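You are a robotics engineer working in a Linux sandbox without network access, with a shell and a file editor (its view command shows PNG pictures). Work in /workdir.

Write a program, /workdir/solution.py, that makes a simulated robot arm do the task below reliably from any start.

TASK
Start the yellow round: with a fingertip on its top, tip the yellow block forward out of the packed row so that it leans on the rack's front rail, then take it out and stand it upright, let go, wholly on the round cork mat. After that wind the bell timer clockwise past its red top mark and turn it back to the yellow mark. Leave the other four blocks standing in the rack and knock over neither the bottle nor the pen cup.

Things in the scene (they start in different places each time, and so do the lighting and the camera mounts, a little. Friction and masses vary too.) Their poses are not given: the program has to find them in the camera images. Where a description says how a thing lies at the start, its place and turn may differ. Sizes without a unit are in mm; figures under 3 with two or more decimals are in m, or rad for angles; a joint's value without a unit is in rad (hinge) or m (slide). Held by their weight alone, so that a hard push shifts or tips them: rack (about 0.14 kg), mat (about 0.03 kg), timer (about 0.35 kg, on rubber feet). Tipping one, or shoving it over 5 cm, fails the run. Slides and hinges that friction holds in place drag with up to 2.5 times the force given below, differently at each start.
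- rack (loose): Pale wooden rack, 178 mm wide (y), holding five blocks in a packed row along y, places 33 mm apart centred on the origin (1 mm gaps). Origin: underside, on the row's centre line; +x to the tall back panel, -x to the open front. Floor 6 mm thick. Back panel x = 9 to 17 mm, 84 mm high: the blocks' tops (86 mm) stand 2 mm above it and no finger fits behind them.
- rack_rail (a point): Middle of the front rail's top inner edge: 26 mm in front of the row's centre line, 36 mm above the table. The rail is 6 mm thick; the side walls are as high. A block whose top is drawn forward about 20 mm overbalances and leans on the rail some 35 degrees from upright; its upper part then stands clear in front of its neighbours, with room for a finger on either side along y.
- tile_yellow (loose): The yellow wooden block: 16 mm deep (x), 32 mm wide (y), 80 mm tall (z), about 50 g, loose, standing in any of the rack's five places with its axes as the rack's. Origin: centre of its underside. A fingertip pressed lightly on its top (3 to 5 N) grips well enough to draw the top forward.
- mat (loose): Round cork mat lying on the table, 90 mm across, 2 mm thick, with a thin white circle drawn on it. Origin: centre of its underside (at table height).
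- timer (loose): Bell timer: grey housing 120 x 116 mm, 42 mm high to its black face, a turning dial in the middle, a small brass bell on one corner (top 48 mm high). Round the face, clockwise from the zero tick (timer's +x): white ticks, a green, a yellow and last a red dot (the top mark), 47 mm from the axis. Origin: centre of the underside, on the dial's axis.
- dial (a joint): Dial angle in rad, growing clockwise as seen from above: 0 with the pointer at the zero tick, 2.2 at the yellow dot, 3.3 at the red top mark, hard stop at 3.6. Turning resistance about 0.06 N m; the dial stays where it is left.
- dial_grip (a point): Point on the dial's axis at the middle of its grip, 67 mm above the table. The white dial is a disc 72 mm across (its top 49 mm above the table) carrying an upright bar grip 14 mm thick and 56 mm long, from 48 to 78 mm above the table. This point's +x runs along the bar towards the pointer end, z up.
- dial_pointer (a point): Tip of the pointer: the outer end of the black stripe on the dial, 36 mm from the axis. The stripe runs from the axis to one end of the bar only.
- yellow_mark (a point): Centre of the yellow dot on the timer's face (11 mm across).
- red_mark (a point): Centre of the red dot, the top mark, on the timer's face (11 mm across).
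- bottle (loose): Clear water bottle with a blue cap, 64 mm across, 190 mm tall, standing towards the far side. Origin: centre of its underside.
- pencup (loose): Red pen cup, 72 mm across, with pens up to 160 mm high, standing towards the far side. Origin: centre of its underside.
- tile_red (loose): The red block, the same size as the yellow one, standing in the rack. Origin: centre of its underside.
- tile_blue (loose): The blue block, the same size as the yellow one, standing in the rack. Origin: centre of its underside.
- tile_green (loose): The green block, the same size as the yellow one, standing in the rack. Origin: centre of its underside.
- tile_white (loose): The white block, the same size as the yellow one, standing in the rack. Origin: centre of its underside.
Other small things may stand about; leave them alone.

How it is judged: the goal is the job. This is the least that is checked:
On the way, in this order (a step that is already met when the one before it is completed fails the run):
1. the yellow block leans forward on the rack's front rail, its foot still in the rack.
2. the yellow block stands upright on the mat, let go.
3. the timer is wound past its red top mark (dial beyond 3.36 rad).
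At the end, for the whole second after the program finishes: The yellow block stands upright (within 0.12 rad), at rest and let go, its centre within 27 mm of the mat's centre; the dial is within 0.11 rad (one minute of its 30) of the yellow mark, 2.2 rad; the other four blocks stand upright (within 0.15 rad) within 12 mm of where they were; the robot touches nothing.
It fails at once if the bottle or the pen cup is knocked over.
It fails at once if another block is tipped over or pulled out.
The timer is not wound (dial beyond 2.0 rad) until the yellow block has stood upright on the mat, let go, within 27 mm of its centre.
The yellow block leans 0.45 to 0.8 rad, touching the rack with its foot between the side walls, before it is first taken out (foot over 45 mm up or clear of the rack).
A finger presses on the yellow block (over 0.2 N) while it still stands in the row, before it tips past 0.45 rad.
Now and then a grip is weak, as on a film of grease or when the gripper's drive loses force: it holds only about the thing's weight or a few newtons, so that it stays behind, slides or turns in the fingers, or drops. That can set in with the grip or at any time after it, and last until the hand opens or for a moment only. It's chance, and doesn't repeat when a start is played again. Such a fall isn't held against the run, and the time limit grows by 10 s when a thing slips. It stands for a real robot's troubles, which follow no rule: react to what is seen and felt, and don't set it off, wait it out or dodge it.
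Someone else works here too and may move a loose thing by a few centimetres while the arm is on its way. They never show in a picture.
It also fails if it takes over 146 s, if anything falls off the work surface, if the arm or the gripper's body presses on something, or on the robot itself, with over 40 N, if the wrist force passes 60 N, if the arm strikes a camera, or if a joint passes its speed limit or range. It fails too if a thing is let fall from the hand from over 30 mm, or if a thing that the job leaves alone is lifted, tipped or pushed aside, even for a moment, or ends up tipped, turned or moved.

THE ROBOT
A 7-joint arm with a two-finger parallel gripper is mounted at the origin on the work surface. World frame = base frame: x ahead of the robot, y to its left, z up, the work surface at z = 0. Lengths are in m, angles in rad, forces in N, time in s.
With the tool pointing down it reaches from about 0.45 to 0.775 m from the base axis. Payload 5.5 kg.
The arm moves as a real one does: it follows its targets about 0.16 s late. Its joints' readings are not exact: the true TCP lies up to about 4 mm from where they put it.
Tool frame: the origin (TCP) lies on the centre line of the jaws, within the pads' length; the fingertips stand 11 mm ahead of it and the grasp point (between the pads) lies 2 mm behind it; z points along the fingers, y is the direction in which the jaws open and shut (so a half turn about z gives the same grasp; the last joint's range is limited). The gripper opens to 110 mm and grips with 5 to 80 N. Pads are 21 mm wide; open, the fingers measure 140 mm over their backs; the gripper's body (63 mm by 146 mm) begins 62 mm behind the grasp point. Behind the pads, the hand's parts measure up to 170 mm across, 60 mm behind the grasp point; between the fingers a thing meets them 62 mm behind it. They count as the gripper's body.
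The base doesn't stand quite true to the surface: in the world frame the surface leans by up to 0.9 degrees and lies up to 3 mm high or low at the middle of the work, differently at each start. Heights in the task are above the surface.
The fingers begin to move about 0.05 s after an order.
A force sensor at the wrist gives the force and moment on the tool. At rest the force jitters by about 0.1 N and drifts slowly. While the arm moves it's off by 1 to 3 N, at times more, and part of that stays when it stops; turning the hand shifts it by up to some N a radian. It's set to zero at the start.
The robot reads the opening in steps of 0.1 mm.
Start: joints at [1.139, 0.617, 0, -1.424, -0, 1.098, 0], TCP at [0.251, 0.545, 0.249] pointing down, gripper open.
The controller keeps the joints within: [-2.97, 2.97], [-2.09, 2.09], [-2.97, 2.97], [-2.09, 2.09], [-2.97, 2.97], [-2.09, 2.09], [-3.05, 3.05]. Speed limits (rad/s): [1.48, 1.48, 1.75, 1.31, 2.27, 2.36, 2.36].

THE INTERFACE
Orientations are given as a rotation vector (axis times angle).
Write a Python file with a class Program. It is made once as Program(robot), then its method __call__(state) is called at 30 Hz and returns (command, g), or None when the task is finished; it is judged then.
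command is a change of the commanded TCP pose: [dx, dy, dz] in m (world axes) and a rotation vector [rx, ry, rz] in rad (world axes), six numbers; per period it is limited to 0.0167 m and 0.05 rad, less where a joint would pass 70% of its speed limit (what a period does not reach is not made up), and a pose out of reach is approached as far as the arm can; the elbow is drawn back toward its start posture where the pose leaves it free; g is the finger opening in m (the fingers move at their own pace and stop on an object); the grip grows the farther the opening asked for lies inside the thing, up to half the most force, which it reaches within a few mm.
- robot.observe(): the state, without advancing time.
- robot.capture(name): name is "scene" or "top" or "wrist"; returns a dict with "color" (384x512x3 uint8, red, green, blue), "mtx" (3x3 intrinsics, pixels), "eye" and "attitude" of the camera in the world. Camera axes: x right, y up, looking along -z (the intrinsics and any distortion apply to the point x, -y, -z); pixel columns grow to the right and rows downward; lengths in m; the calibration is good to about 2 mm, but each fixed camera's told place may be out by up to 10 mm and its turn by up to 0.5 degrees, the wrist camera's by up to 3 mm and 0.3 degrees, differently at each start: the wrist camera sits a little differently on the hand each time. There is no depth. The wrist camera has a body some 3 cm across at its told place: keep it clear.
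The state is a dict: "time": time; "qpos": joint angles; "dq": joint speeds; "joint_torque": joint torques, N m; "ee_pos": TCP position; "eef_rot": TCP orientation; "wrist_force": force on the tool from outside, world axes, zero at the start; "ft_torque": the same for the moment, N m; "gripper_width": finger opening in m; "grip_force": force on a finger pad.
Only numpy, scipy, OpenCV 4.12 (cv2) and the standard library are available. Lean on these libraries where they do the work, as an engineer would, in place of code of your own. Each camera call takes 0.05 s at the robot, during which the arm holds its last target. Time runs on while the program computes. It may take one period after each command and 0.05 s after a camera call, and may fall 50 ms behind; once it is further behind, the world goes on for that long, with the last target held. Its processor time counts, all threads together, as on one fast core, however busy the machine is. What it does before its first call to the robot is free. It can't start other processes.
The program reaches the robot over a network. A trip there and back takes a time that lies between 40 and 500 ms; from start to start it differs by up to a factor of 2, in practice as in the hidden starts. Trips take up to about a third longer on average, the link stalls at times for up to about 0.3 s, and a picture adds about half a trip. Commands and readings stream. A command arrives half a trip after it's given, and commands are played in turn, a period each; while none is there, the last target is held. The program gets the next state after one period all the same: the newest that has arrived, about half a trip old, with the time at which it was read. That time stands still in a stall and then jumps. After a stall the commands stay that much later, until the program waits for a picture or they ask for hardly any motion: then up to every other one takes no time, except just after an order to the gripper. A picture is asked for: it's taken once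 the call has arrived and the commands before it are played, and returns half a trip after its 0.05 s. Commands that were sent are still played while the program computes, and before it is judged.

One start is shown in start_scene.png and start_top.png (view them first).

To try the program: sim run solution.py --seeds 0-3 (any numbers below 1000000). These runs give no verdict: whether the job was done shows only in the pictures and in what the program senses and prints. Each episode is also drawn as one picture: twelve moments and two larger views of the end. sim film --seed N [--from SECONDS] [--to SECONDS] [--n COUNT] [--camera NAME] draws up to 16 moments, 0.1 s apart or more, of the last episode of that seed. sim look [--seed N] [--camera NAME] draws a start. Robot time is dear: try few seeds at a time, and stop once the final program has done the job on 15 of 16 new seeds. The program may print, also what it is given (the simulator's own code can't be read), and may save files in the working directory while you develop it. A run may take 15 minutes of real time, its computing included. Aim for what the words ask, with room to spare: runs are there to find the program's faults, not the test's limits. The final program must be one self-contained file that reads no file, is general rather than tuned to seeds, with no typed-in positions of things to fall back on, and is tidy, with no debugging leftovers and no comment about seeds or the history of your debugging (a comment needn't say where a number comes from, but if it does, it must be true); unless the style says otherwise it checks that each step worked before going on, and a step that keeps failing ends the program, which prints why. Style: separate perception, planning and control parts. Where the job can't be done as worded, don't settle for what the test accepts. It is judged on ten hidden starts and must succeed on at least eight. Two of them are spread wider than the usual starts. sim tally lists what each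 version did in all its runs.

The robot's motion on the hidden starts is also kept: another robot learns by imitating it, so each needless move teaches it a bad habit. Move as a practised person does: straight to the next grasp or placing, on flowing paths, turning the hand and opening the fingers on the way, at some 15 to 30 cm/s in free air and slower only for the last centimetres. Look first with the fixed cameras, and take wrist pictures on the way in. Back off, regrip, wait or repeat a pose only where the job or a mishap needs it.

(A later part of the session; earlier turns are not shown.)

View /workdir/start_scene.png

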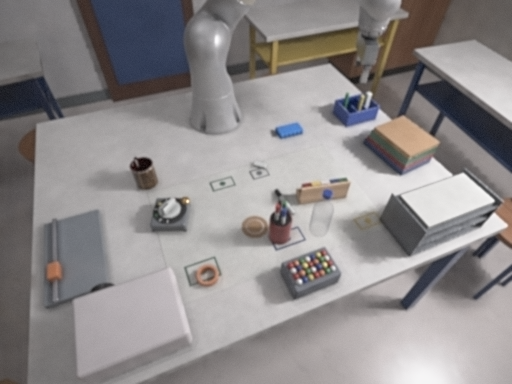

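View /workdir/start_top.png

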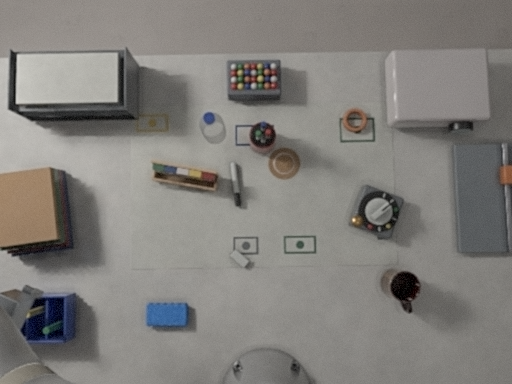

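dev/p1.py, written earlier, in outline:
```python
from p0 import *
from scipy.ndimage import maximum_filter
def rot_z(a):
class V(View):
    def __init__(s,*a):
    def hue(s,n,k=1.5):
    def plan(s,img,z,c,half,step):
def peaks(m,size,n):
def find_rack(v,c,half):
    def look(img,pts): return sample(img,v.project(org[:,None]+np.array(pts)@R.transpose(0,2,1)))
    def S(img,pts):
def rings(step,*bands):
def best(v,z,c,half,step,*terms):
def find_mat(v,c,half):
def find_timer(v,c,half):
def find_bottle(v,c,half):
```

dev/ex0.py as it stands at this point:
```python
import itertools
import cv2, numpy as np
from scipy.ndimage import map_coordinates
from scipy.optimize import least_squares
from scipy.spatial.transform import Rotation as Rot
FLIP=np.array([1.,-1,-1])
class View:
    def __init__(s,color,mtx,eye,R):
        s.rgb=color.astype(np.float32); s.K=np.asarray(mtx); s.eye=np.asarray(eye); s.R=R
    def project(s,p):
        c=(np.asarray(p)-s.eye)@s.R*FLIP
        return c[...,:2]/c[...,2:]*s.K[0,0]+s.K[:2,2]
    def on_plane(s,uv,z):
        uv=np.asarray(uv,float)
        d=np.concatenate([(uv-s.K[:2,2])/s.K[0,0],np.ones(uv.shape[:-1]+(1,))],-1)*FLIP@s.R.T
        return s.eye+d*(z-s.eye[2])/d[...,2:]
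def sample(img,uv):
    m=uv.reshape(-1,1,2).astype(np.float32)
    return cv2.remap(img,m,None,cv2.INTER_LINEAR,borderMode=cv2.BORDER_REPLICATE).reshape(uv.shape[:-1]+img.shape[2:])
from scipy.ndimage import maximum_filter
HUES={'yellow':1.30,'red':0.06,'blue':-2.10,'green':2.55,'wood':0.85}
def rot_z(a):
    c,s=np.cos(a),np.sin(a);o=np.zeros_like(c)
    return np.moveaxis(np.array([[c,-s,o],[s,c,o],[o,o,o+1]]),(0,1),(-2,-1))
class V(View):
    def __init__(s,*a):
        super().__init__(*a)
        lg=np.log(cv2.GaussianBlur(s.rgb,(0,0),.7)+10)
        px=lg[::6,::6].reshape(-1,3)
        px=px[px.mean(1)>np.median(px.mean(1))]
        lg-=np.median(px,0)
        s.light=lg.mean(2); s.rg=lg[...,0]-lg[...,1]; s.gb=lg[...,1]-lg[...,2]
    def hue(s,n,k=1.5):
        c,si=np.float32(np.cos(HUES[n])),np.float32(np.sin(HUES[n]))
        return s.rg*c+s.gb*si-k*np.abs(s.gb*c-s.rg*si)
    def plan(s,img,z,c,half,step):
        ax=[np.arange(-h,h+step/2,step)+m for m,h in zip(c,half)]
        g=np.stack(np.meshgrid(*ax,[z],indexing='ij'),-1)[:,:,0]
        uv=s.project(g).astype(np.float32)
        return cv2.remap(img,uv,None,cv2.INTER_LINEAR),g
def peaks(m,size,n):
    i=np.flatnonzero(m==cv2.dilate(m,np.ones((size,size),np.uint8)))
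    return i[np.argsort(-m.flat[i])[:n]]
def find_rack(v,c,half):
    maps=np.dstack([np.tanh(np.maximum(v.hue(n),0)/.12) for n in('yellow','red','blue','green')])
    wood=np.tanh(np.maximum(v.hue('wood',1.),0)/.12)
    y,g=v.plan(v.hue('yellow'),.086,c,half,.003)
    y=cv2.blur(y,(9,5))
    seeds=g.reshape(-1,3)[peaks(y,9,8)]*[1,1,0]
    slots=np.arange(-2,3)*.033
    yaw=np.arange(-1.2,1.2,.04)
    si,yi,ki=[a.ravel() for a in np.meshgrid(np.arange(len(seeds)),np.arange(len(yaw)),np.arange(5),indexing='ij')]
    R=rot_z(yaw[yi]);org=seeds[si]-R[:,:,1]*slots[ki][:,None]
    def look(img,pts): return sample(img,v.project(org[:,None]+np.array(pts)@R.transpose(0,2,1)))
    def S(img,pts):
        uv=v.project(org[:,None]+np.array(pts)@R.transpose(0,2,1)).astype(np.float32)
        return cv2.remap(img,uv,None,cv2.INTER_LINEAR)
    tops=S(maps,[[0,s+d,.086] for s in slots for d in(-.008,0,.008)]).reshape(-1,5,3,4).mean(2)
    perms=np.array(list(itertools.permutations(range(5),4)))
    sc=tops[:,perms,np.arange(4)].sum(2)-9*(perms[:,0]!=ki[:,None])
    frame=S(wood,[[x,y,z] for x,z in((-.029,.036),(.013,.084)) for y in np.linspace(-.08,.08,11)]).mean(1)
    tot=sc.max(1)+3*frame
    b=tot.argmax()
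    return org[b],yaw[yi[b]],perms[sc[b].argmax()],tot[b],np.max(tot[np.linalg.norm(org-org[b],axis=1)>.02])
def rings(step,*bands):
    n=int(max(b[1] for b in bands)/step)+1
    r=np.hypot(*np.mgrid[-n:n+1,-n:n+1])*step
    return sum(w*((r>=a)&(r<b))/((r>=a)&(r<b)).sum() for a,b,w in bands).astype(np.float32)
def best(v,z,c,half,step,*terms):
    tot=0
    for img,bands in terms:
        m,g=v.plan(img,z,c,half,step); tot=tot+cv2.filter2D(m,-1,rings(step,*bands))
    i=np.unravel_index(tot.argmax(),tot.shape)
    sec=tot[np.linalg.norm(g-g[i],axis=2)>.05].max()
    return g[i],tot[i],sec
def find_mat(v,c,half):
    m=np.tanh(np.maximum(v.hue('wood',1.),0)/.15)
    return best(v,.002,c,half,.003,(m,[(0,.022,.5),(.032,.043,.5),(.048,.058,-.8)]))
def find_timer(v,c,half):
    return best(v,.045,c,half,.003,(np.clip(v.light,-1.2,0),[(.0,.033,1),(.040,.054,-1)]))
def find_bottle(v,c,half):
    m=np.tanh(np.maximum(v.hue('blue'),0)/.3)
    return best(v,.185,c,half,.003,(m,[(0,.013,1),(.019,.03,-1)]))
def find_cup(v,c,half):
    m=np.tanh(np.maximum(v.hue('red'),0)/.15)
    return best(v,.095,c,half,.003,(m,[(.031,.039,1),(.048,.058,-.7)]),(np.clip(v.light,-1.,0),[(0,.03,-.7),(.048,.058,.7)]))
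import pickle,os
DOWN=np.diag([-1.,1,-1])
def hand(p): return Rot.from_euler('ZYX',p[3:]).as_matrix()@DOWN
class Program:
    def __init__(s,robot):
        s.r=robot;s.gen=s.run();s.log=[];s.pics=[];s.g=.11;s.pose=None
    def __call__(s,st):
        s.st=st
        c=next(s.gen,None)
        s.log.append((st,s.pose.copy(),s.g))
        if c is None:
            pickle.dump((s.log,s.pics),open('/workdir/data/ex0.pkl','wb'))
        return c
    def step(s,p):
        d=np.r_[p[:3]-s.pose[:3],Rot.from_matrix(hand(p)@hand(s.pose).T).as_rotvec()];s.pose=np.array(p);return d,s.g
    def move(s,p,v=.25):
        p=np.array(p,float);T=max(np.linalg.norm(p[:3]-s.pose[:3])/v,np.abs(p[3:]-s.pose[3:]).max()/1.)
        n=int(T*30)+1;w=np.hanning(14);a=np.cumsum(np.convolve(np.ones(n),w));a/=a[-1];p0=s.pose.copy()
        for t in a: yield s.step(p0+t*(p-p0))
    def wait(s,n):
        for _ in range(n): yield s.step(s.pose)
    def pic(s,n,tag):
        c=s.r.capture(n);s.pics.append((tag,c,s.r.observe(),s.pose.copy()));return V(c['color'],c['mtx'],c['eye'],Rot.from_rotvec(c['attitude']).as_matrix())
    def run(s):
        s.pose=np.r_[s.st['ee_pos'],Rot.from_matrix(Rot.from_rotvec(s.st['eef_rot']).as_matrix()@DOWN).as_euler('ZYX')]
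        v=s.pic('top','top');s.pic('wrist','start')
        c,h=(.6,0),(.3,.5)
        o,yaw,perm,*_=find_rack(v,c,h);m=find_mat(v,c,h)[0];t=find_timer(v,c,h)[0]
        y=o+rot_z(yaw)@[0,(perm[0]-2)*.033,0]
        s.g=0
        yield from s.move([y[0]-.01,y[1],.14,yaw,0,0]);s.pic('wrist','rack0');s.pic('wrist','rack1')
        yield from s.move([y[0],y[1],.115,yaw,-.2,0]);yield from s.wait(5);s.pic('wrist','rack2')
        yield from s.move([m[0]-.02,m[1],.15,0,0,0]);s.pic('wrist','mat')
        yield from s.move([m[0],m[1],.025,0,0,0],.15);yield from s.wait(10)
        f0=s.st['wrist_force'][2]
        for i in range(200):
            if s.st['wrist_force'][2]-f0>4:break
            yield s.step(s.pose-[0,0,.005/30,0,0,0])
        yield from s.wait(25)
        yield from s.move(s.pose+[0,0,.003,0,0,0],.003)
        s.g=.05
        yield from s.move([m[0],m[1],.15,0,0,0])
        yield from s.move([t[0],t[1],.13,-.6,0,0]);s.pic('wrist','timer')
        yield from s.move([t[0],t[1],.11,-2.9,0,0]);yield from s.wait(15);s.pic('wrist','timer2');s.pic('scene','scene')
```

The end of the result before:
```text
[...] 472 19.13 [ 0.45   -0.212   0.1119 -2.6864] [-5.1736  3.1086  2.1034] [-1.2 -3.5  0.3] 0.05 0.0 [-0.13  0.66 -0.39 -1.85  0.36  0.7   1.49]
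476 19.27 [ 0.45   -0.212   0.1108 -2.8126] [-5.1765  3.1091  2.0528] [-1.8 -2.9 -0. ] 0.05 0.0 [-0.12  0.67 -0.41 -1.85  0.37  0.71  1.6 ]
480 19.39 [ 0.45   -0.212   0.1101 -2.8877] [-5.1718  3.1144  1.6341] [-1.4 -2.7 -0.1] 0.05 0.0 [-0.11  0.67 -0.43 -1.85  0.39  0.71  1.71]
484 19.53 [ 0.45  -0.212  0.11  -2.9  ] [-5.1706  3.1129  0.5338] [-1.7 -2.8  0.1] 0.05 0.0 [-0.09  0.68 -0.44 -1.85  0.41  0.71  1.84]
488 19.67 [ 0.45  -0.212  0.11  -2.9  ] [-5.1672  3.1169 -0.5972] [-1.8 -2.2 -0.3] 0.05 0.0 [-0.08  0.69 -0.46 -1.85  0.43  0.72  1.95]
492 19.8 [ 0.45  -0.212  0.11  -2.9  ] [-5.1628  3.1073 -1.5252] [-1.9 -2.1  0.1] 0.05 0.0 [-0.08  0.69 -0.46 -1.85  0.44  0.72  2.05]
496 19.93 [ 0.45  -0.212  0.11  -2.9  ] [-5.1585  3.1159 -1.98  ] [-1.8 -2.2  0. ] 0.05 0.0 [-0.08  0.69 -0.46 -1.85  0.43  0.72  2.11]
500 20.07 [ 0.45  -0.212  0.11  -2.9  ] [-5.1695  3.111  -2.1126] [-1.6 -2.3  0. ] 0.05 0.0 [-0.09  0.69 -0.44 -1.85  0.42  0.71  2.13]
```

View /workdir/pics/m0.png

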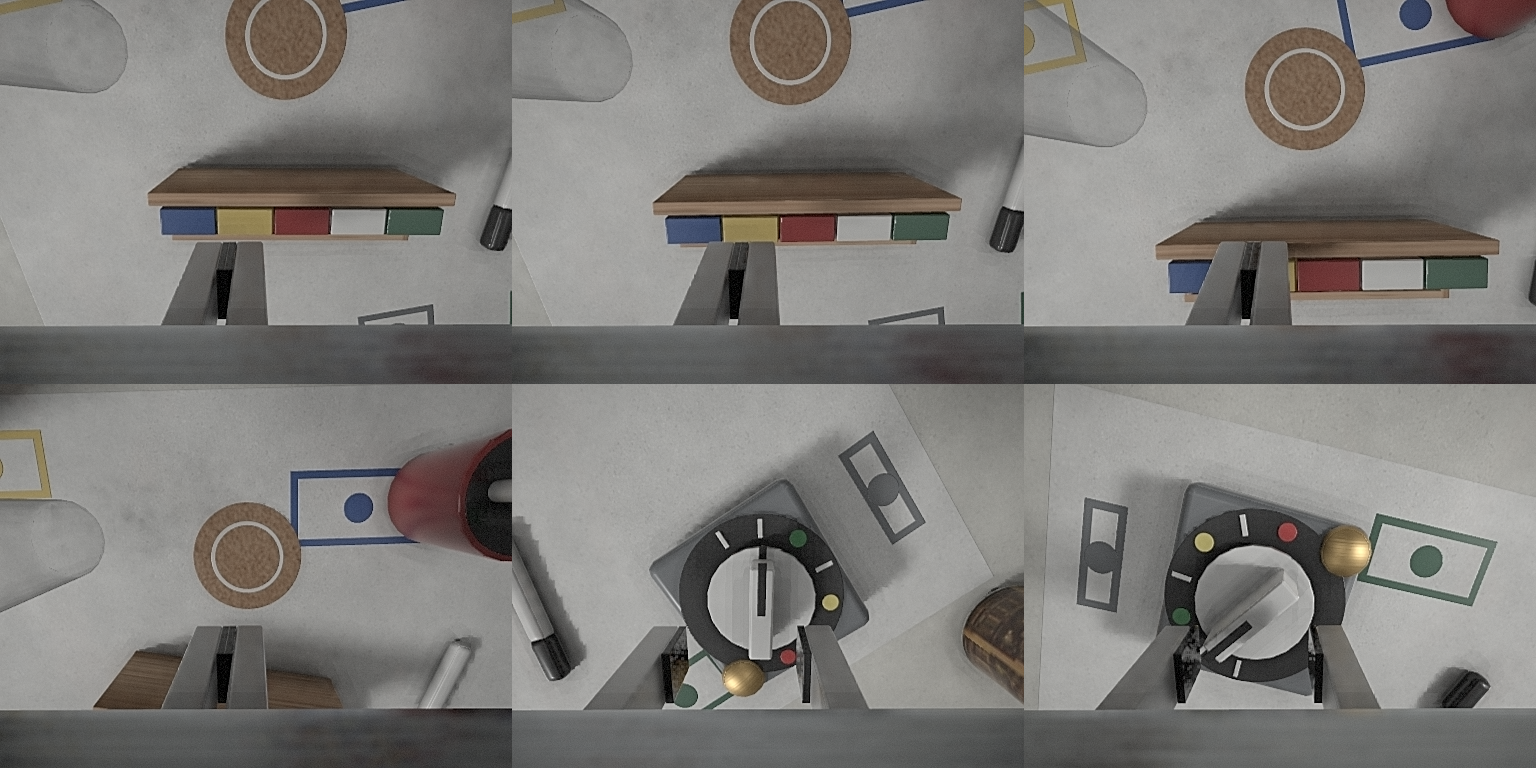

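```bash
cd /workdir/dev; cat > t1.py <<'E'
from p1 import *
import pickle
log,pics=pickle.load(open('../data/ex0.pkl','rb'))
im=lambda i:pics[i][1]['color'][...,::-1]
a=cv2.resize(im(3)[160:270,130:460],None,fx=4.5,fy=4.5,interpolation=cv2.INTER_CUBIC)
b=cv2.resize(im(6)[90:330,130:370],None,fx=3.09,fy=3.09,interpolation=cv2.INTER_CUBIC)
c=cv2.resize(im(7)[90:330,130:370],None,fx=3.09,fy=3.09,interpolation=cv2.INTER_CUBIC)
bc=np.hstack([b,c]);cv2.imwrite('../pics/z.png',np.vstack([a[:,:bc.shape[1]],bc]))
def view(i):
    c=pics[i][1];return V(c['color'],c['mtx'],c['eye'],Rot.from_rotvec(c['attitude']).as_matrix())
v=view(3)
for n,(x,y) in dict(b=(180,228),y=(238,228),r=(295,228),w=(350,228),g=(408,228),wtop=(300,206),wback=(300,188),mat=(240,40)).items():
    print(n,v.rgb[y,x],v.light[y,x].round(2),np.arctan2(v.gb[y,x],v.rg[y,x]).round(2),np.hypot(v.gb[y,x],v.rg[y,x]).round(2))
v=view(6)
for n,(x,y) in dict(y=(318,218),r=(276,272),g=(286,154),bell=(230,285),face=(185,200),house=(160,190)).items():
    print(n,v.rgb[y,x],v.light[y,x].round(2),np.arctan2(v.gb[y,x],v.rg[y,x]).round(2),np.hypot(v.gb[y,x],v.rg[y,x]).round(2),v.on_plane([x,y],.042))
t=find_timer(v,(.45,-.21),(.1,.1));print(t)
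m,g=v.plan(v.rgb,.042,t[0][:2],(.08,.08),.00025);cv2.imwrite('../pics/z2.png',m[::-1,::-1,::-1])
print(find_rack(view(3),(.57,.13),(.12,.15)),find_rack(view(2),(.57,.13),(.12,.15)))
E
python3 t1.py
```

View /workdir/pics/z.png

View /workdir/pics/z2.png

View /workdir/pics/film_3_0.png

```text
b [ 71.  84. 115.] -0.54 -2.07 0.35
y [146. 131.  85.] -0.26 1.31 0.4
r [110.  54.  54.] -0.75 -0.02 0.64
w [159. 159. 156.] 0.03 2.8 0.0
g [61. 79. 69.] -0.65 2.7 0.24
wtop [119.  98.  81.] -0.4 0.74 0.23
wback [88. 71. 58.] -0.72 0.71 0.25
mat [157. 152. 147.] 0.01 0.67 0.04
y [164. 155. 101.] -0.15 1.44 0.39 [ 0.41136925 -0.24914101  0.042     ]
r [136.  61.  60.] -0.65 -0.01 0.73 [ 0.39417359 -0.20321519  0.042     ]
g [51. 80. 56.] -0.9 2.49 0.51 [ 0.46010575 -0.25520693  0.042     ]
bell [131. 111.  77.] -0.41 1.12 0.35 [ 0.40451429 -0.170367    0.042     ]
face [54. 54. 54.] -0.96 -1.68 0.01 [ 0.47295961 -0.18263379  0.042     ]
house [ 99. 101. 102.] -0.41 -2.19 0.03 [ 0.48787365 -0.1732149   0.042     ]
(array([ 0.44 , -0.211,  0.045]), np.float32(0.6574456), np.float32(0.28857148))
(array([0.55444391, 0.1276578 , 0.        ]), np.float64(-0.19999999999999907), array([3, 2, 4, 0]), np.float64(6.163343906402588), np.float64(4.920283317565918)) (array([0.55444391, 0.1276578 , 0.        ]), np.float64(-0.19999999999999907), array([3, 2, 4, 0]), np.float64(6.324990510940552), np.float64(5.1032960414886475))
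[ WARN:0@0.515] global loadsave.cpp:1063 imwrite_ Unsupported depth image for selected encoder is fallbacked to CV_8U.
```

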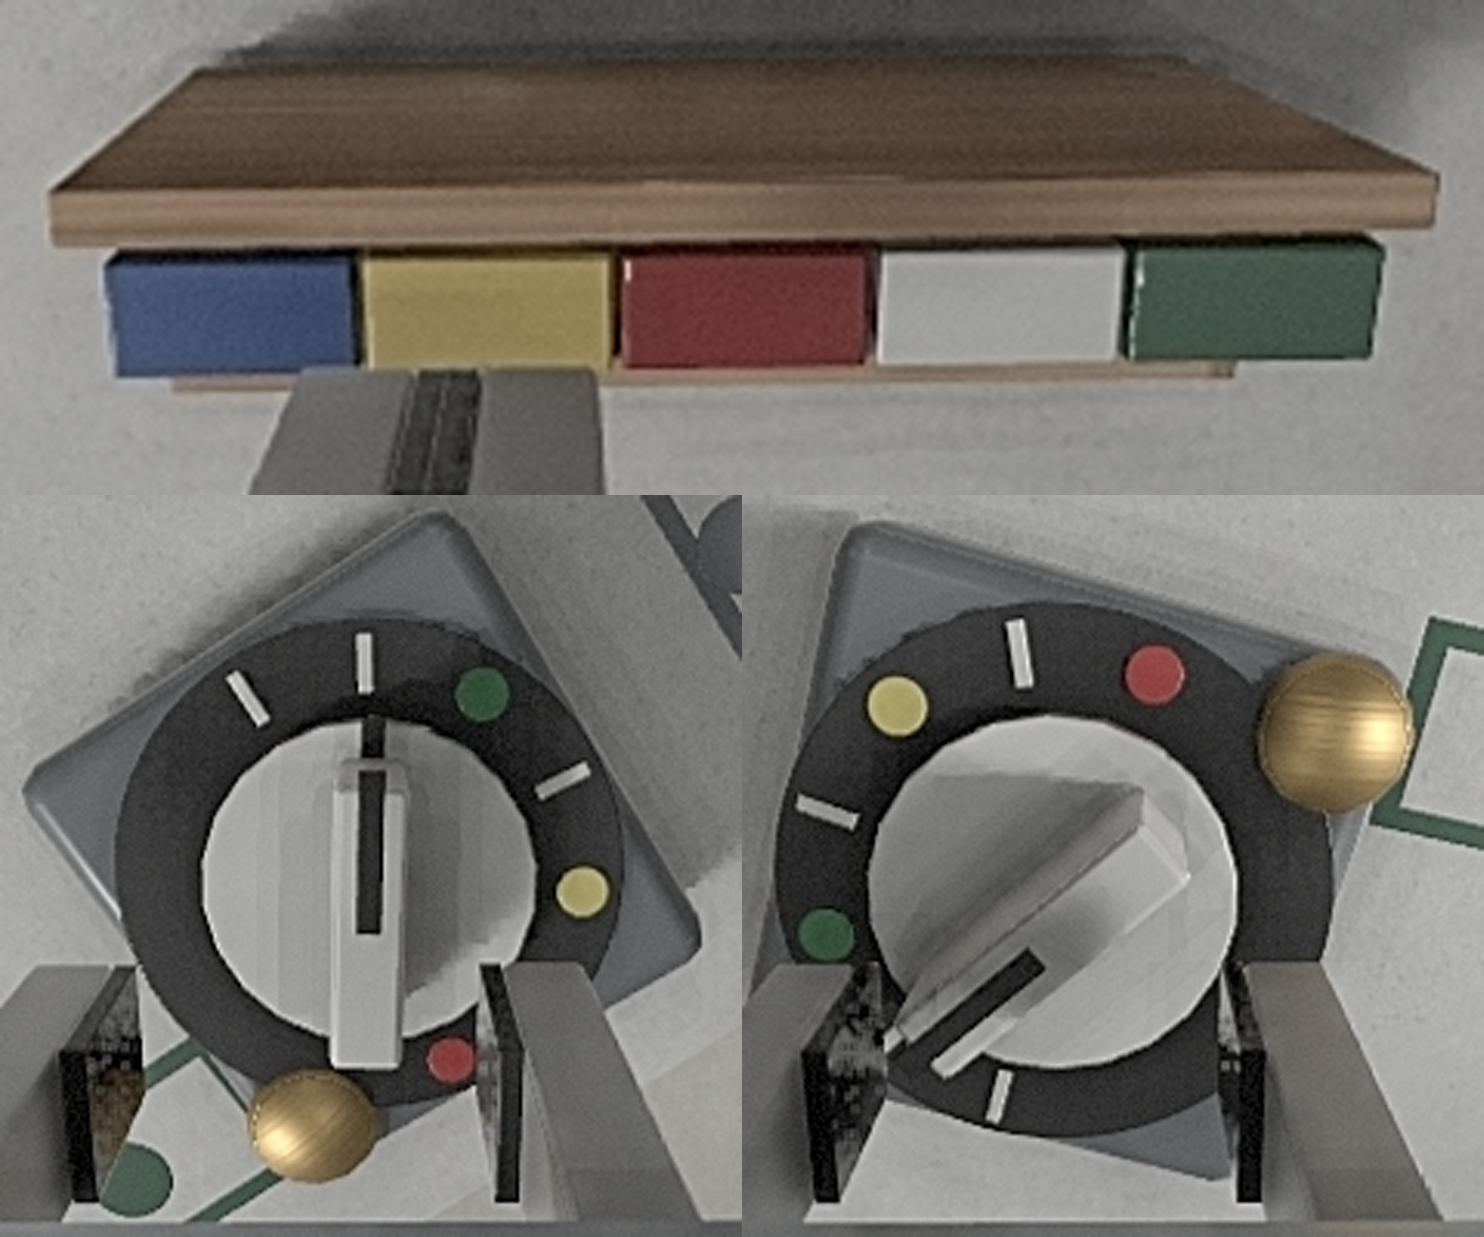

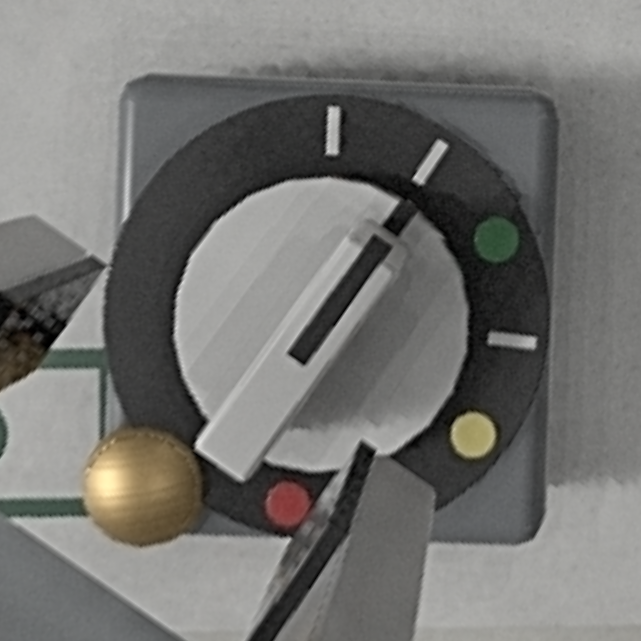

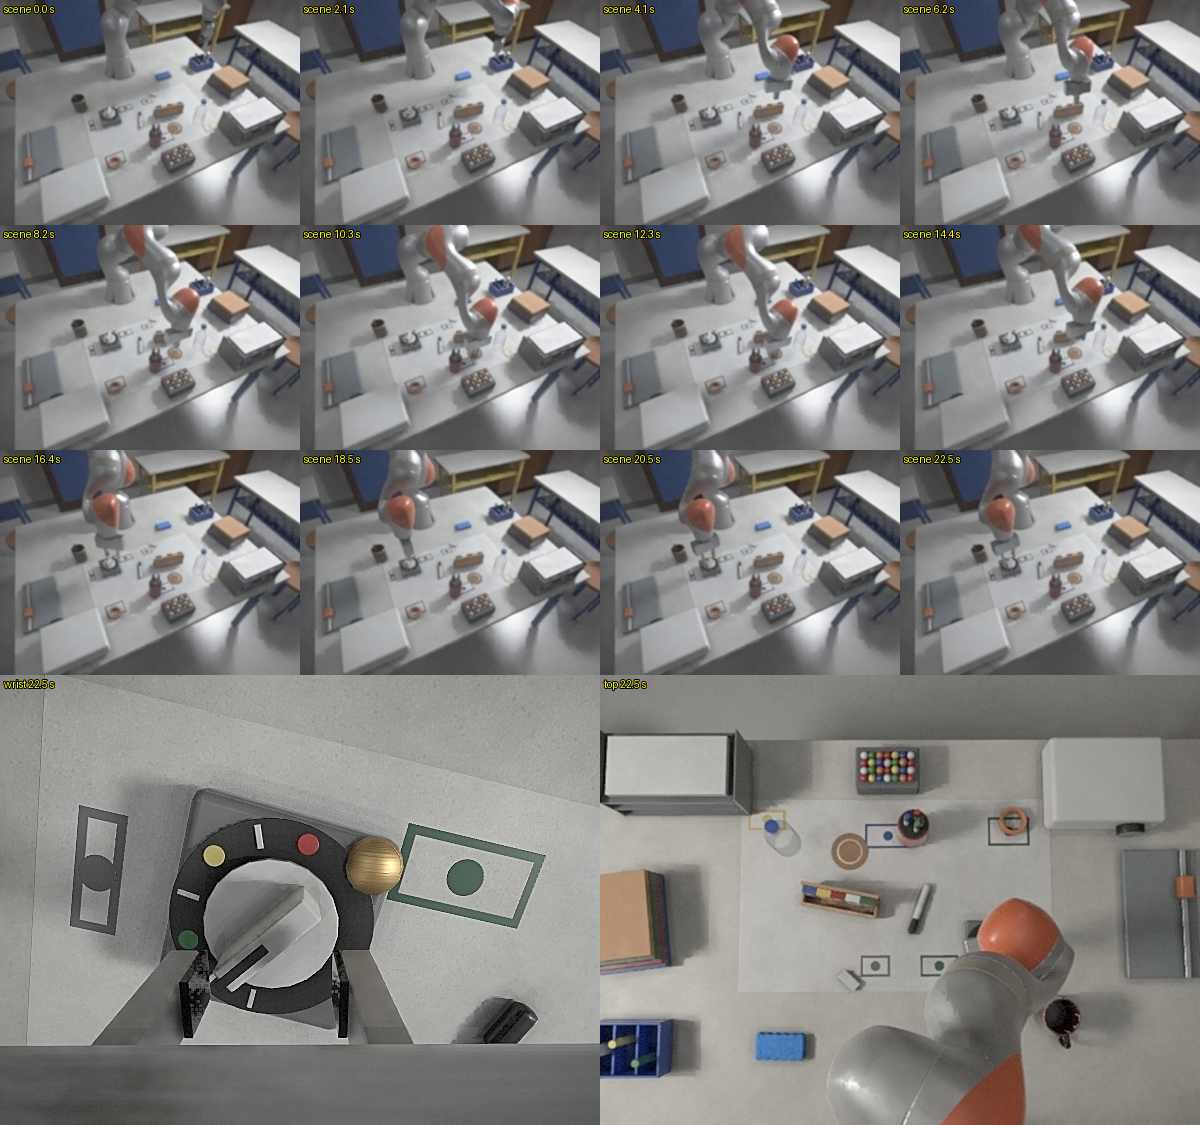

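```bash
cd /workdir; cat > solution.py <<'E'
"""Tip the yellow block out of its rack, stand it on the cork mat, then set the bell timer.

The file has four parts: geometry, perception (pictures to poses), planning (poses to paths)
and control (paths to commands, and the job's steps with their checks).

A frame is a 4x4 matrix and a pose is [x, y, z, yaw, pitch, roll]. The hand's frame sits at the
TCP with z up the hand and x towards the wrist camera. A block's frame sits at its centre.
"""
import itertools
from dataclasses import dataclass

import cv2
import numpy as np
from scipy.optimize import least_squares
from scipy.spatial.transform import Rotation

# ============================================================================ geometry

PERIOD = 1 / 30
UP = np.array([0., 0., 1.])

TOOL_TO_HAND = np.diag([-1., 1., -1.])
FINGERTIP, GRASP_POINT = -.011, .002            # heights in the hand's frame
PAD_HALF_WIDTH, FINGER_THICKNESS, FINGER_ROOT = .0105, .015, .062

BLOCK_HALF = np.array([.008, .016, .040])
SLOTS = .033 * np.arange(-2, 3)
RACK_FLOOR, ROW_TOP, RAIL_TOP, PANEL_TOP, RACK_HALF_WIDTH = .006, .086, .036, .084, .089
RAIL_FRONT, PANEL_FRONT, PANEL_BACK = -.032, .009, .017
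LEAN = .6
MAT_RADIUS, MAT_TOP = .045, .002
FACE_TOP, DISC_TOP, BAR_TOP = .0425, .049, .078
DISC_RADIUS, MARK_RADIUS, BAR_THICKNESS, BAR_LENGTH = .036, .047, .014, .056
DOTS = {'green': 1.1, 'yellow': 2.2, 'red': 3.3}
TICKS = (0., .55, 1.65, 2.75)

CORNERS = np.array(list(itertools.product((-1., 1.), repeat=3)))


def frame(x=0., y=0., z=0., yaw=0., pitch=0., roll=0.):
    """Frames from coordinates, which are broadcast against each other."""
    pose = np.stack(np.broadcast_arrays(x, y, z, yaw, pitch, roll), -1).astype(float)
    flat = pose.reshape(-1, 6)
    out = np.tile(np.eye(4), (len(flat), 1, 1))
    out[:, :3, :3] = Rotation.from_euler('ZYX', flat[:, 3:]).as_matrix()
    out[:, :3, 3] = flat[:, :3]
    return out.reshape(pose.shape[:-1] + (4, 4))


def frame_of(pose):
    return frame(*np.moveaxis(np.asarray(pose)[..., :6], -1, 0))


def pose_of(f):
    """The pose of a frame, with the yaw within half a turn of its bearing from the base."""
    yaw, pitch, roll = Rotation.from_matrix(f[:3, :3]).as_euler('ZYX')
    bearing = np.arctan2(f[1, 3], f[0, 3])
    return np.r_[f[:3, 3], bearing + wrap(yaw - bearing), pitch, roll]


def wrap(angle):
    return (angle + np.pi) % (2 * np.pi) - np.pi


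def origin(f):
    return f[..., :3, 3]


def heading(f):
    return np.arctan2(f[1, 0], f[0, 0])


def moved(f, offset):
    """Frames shifted along the world's axes."""
    out = f.copy()
    out[..., :3, 3] += offset
    return out


def to_world(f, points):
    return np.asarray(points) @ np.swapaxes(f[..., :3, :3], -1, -2) + f[..., None, :3, 3]


def to_local(f, points):
    return (points - f[..., None, :3, 3]) @ f[..., :3, :3]


@dataclass
class Box:
    frame: np.ndarray
    half: np.ndarray

    @classmethod
    def between(cls, parent, low, high):
        low, high = np.minimum(low, high), np.maximum(low, high)
        return cls(parent @ frame(*(low + high) / 2), (high - low) / 2)

    def distance(self, points):
        over = np.abs(to_local(self.frame, points)) - self.half
        return np.linalg.norm(np.maximum(over, 0), axis=-1) + np.minimum(over.max(-1), 0)

    def hit(self, eye, rays):
        """The multiple of each ray at which it enters the box; infinite where it misses."""
        start = to_local(self.frame, eye[None])
        step = 1 / (rays @ self.frame[..., :3, :3] + 1e-12)
        middle, spread = -start * step, self.half * np.abs(step)
        near, far = (middle - spread).max(-1), (middle + spread).min(-1)
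        return np.where((near < far) & (far > 0), near, np.inf)

    def surface(self, spacing):
        axes = [np.linspace(-1, 1, int(np.ceil(2 * h / spacing)) + 1) for h in self.half]
        grid = np.stack(np.meshgrid(*axes), -1).reshape(-1, 3)
        return to_world(self.frame, grid[np.abs(grid).max(1) == 1] * self.half)


@dataclass
class Post:
    """An upright cylinder standing on the table."""
    centre: np.ndarray
    radius: float
    height: float

    def distance(self, points):
        out = np.linalg.norm(points[..., :2] - self.centre[:2], axis=-1) - self.radius
        up = points[..., 2] - self.height
        return np.hypot(np.maximum(out, 0), np.maximum(up, 0)) + np.minimum(np.maximum(out, up), 0)


def finger_boxes(hand, opening):
    return [Box.between(hand, [-PAD_HALF_WIDTH, side * opening / 2, FINGERTIP],
                        [PAD_HALF_WIDTH, side * (opening / 2 + FINGER_THICKNESS), FINGER_ROOT])
            for side in (-1, 1)]


@dataclass
class Rack:
    frame: np.ndarray
    slots: dict             # colour -> y in the rack's frame; the white block takes the spare slot

    def yellow_at(self, lean):
        """The yellow block's frame, tipped forward by `lean` with its foot in the rack."""
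        pivot = np.interp(lean, (0, LEAN), (-BLOCK_HALF[0], -.005))
        return (self.frame @ frame(pivot, self.slots['yellow'], RACK_FLOOR, pitch=-np.asarray(lean))
                @ frame(BLOCK_HALF[0], 0, BLOCK_HALF[2]))

    def lean_of(self, block):
        """How far a block leans forward, or None if its foot isn't in the rack."""
        local = np.linalg.inv(self.frame) @ block
        axis = local[:3, 2] * np.sign(local[2, 2])
        x, y, z = origin(local) - BLOCK_HALF[2] * axis
        inside = RAIL_FRONT < x < PANEL_BACK and abs(y) < RACK_HALF_WIDTH and z < RAIL_TOP
        return np.arctan2(-axis[0], axis[2]) if inside else None

    def boxes(self):
        """The back panel, the front rail and the row on either side of the yellow block's slot."""
        gap, end = self.slots['yellow'], RACK_HALF_WIDTH
        spans = [([PANEL_FRONT, -end, 0], [PANEL_BACK, end, PANEL_TOP]),
                 ([RAIL_FRONT, -end, 0], [RAIL_FRONT + .006, end, RAIL_TOP])]
        for side in (-1, 1):
            spans.append(([RAIL_FRONT, side * (end - .006), 0], [PANEL_FRONT, side * end, RAIL_TOP]))
            if side * gap < SLOTS[-1] - .01:
                spans.append(([-BLOCK_HALF[0], gap + side * .017, 0],
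                              [BLOCK_HALF[0], side * (SLOTS[-1] + BLOCK_HALF[1]), ROW_TOP]))
        return [Box.between(self.frame, *span) for span in spans]


@dataclass
class Timer:
    frame: np.ndarray
    dial: float

    def bar_heading(self):
        return heading(self.frame) - self.dial

    def boxes(self):
        return [Box.between(self.frame, [-.062, -.062, 0], [.062, .062, DISC_TOP]),
                Box.between(self.frame @ frame(yaw=-self.dial), [-BAR_LENGTH / 2, -BAR_THICKNESS / 2, 0],
                            [BAR_LENGTH / 2, BAR_THICKNESS / 2, BAR_TOP])]


@dataclass
class Scene:
    """What is known of the things on the table."""
    rack: Rack
    mat: np.ndarray
    timer: Timer
    bottle: np.ndarray
    cup: np.ndarray

    def boxes(self):
        return self.rack.boxes() + self.timer.boxes()


class Failure(Exception):
    """A step that can't be done; it ends the program."""


# ============================================================================ perception

WORK_AREA = (.60, 0.), (.32, .52)               # centre and half sizes of the region searched
FAR_SIDE = (.71, 0.), (.20, .42)
NEARBY = (.09, .09)
HUES = {'yellow': 1.3, 'red': .03, 'blue': -2.1, 'green': 2.55, 'wood': .85}
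ROW_COLOURS = ('yellow', 'red', 'blue', 'green')
YELLOW_LEVEL = .17


class View:
    """A picture with its camera's pose, and its colours relative to the table's grey."""

    def __init__(self, shot):
        self.rgb = shot['color'].astype(np.float32)
        self.focal, self.centre = np.diag(shot['mtx'])[:2], shot['mtx'][:2, 2]
        self.camera = np.eye(4)
        self.camera[:3, :3] = Rotation.from_rotvec(shot['attitude']).as_matrix() * [1, -1, -1]
        self.camera[:3, 3] = shot['eye']
        self.hand = None
        self.screens = []       # parts of the hand that hide things
        log = np.log(cv2.GaussianBlur(self.rgb, (0, 0), .7) + 10)
        some = log[::6, ::6].reshape(-1, 3)
        red, green, blue = cv2.split(log - np.median(some[some.sum(1) > np.median(some.sum(1))], 0))
        self.light = (red + green + blue) / 3
        self.chroma = red - green, green - blue

    @property
    def eye(self):
        return origin(self.camera)

    def project(self, points):
        local = (points - self.eye) @ self.camera[:3, :3]
        return local[..., :2] / np.maximum(local[..., 2:], 1e-3) * self.focal + self.centre

    def rays(self, pixels):
        flat = (pixels - self.centre) / self.focal
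        return np.concatenate([flat, np.ones_like(flat[..., :1])], -1) @ self.camera[:3, :3].T

    def depth(self, rays, boxes=()):
        """The multiple of each ray at which it meets the hand or one of the boxes."""
        depth = np.full(rays.shape[:-1], np.inf)
        for box in (*self.screens, *boxes):
            depth = np.minimum(depth, box.hit(self.eye, rays))
        return depth

    def sees(self, points, boxes=()):
        pixels = self.project(points)
        inside = ((pixels > 3) & (pixels < np.array(self.light.shape[::-1]) - 4)).all(-1)
        return inside & (self.depth(points - self.eye, boxes) > .995)

    def hue(self, name, strictness=1.5):
        """How strongly each pixel shows the named colour."""
        cos, sin = np.float32([np.cos(HUES[name]), np.sin(HUES[name])])
        a, b = self.chroma
        return a * cos + b * sin - strictness * np.abs(b * cos - a * sin)

    def share(self, name, full=.12, strictness=1.5):
        """The same, from 0 to 1."""
        return np.tanh(np.maximum(self.hue(name, strictness), 0) / full)

    def sample(self, image, points):
        """The image's values at a two-dimensional array of world points."""
        return read_pixels(image, self.project(points))


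def read_pixels(image, pixels):
    return cv2.remap(image, pixels.astype(np.float32), None, cv2.INTER_LINEAR)


# ---- coarse searches

GRID = .003


def level_grid(area, height):
    xs, ys = [np.arange(-half, half + GRID / 2, GRID) + middle for middle, half in zip(*area)]
    return np.stack(np.meshgrid(xs, ys, [height], indexing='ij'), -1)[:, :, 0]


def match_rings(view, area, height, terms, avoid=()):
    """The best centre, and its score, for a round pattern on a level plane.

    `terms` pairs images with rings of (inner radius, outer radius, weight)."""
    grid = level_grid(area, height)
    radius = GRID * np.hypot(*np.mgrid[-20:21, -20:21])
    score = np.zeros(grid.shape[:2], np.float32)
    for image, rings in terms:
        masks = [(weight, (radius >= inner) & (radius < outer)) for inner, outer, weight in rings]
        kernel = sum(weight * mask / mask.sum() for weight, mask in masks)
        score += cv2.filter2D(view.sample(image, grid), -1, kernel.astype(np.float32))
    for box in avoid:
        score[box.distance(grid) < .025] = -1
    best = np.unravel_index(score.argmax(), score.shape)
    return grid[best] * [1, 1, 0], score[best]


def find_rack(view, area):
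    """Try rows of blocks through each yellow spot and keep the one whose colours fit best."""
    grid = level_grid(area, ROW_TOP)
    yellow = cv2.blur(view.sample(view.hue('yellow'), grid), (9, 5))
    peaks = np.flatnonzero(yellow == cv2.dilate(yellow, np.ones((9, 9), np.uint8)))
    spots = grid.reshape(-1, 3)[peaks[np.argsort(-yellow.flat[peaks])[:8]]]
    spot, yaw, slot = [a.ravel() for a in np.meshgrid(range(len(spots)), np.arange(-1.2, 1.2, .04), range(5))]
    racks = frame(spots[spot, 0], spots[spot, 1], 0, yaw) @ frame(y=-SLOTS[slot])

    tops = [[0, y + dy, ROW_TOP] for y in SLOTS for dy in (-.008, 0, .008)]
    colours = view.sample(np.dstack([view.share(c) for c in ROW_COLOURS]), to_world(racks, tops))
    colours = colours.reshape(-1, 5, 3, 4).mean(2)
    orders = np.array(list(itertools.permutations(range(5), 4)))
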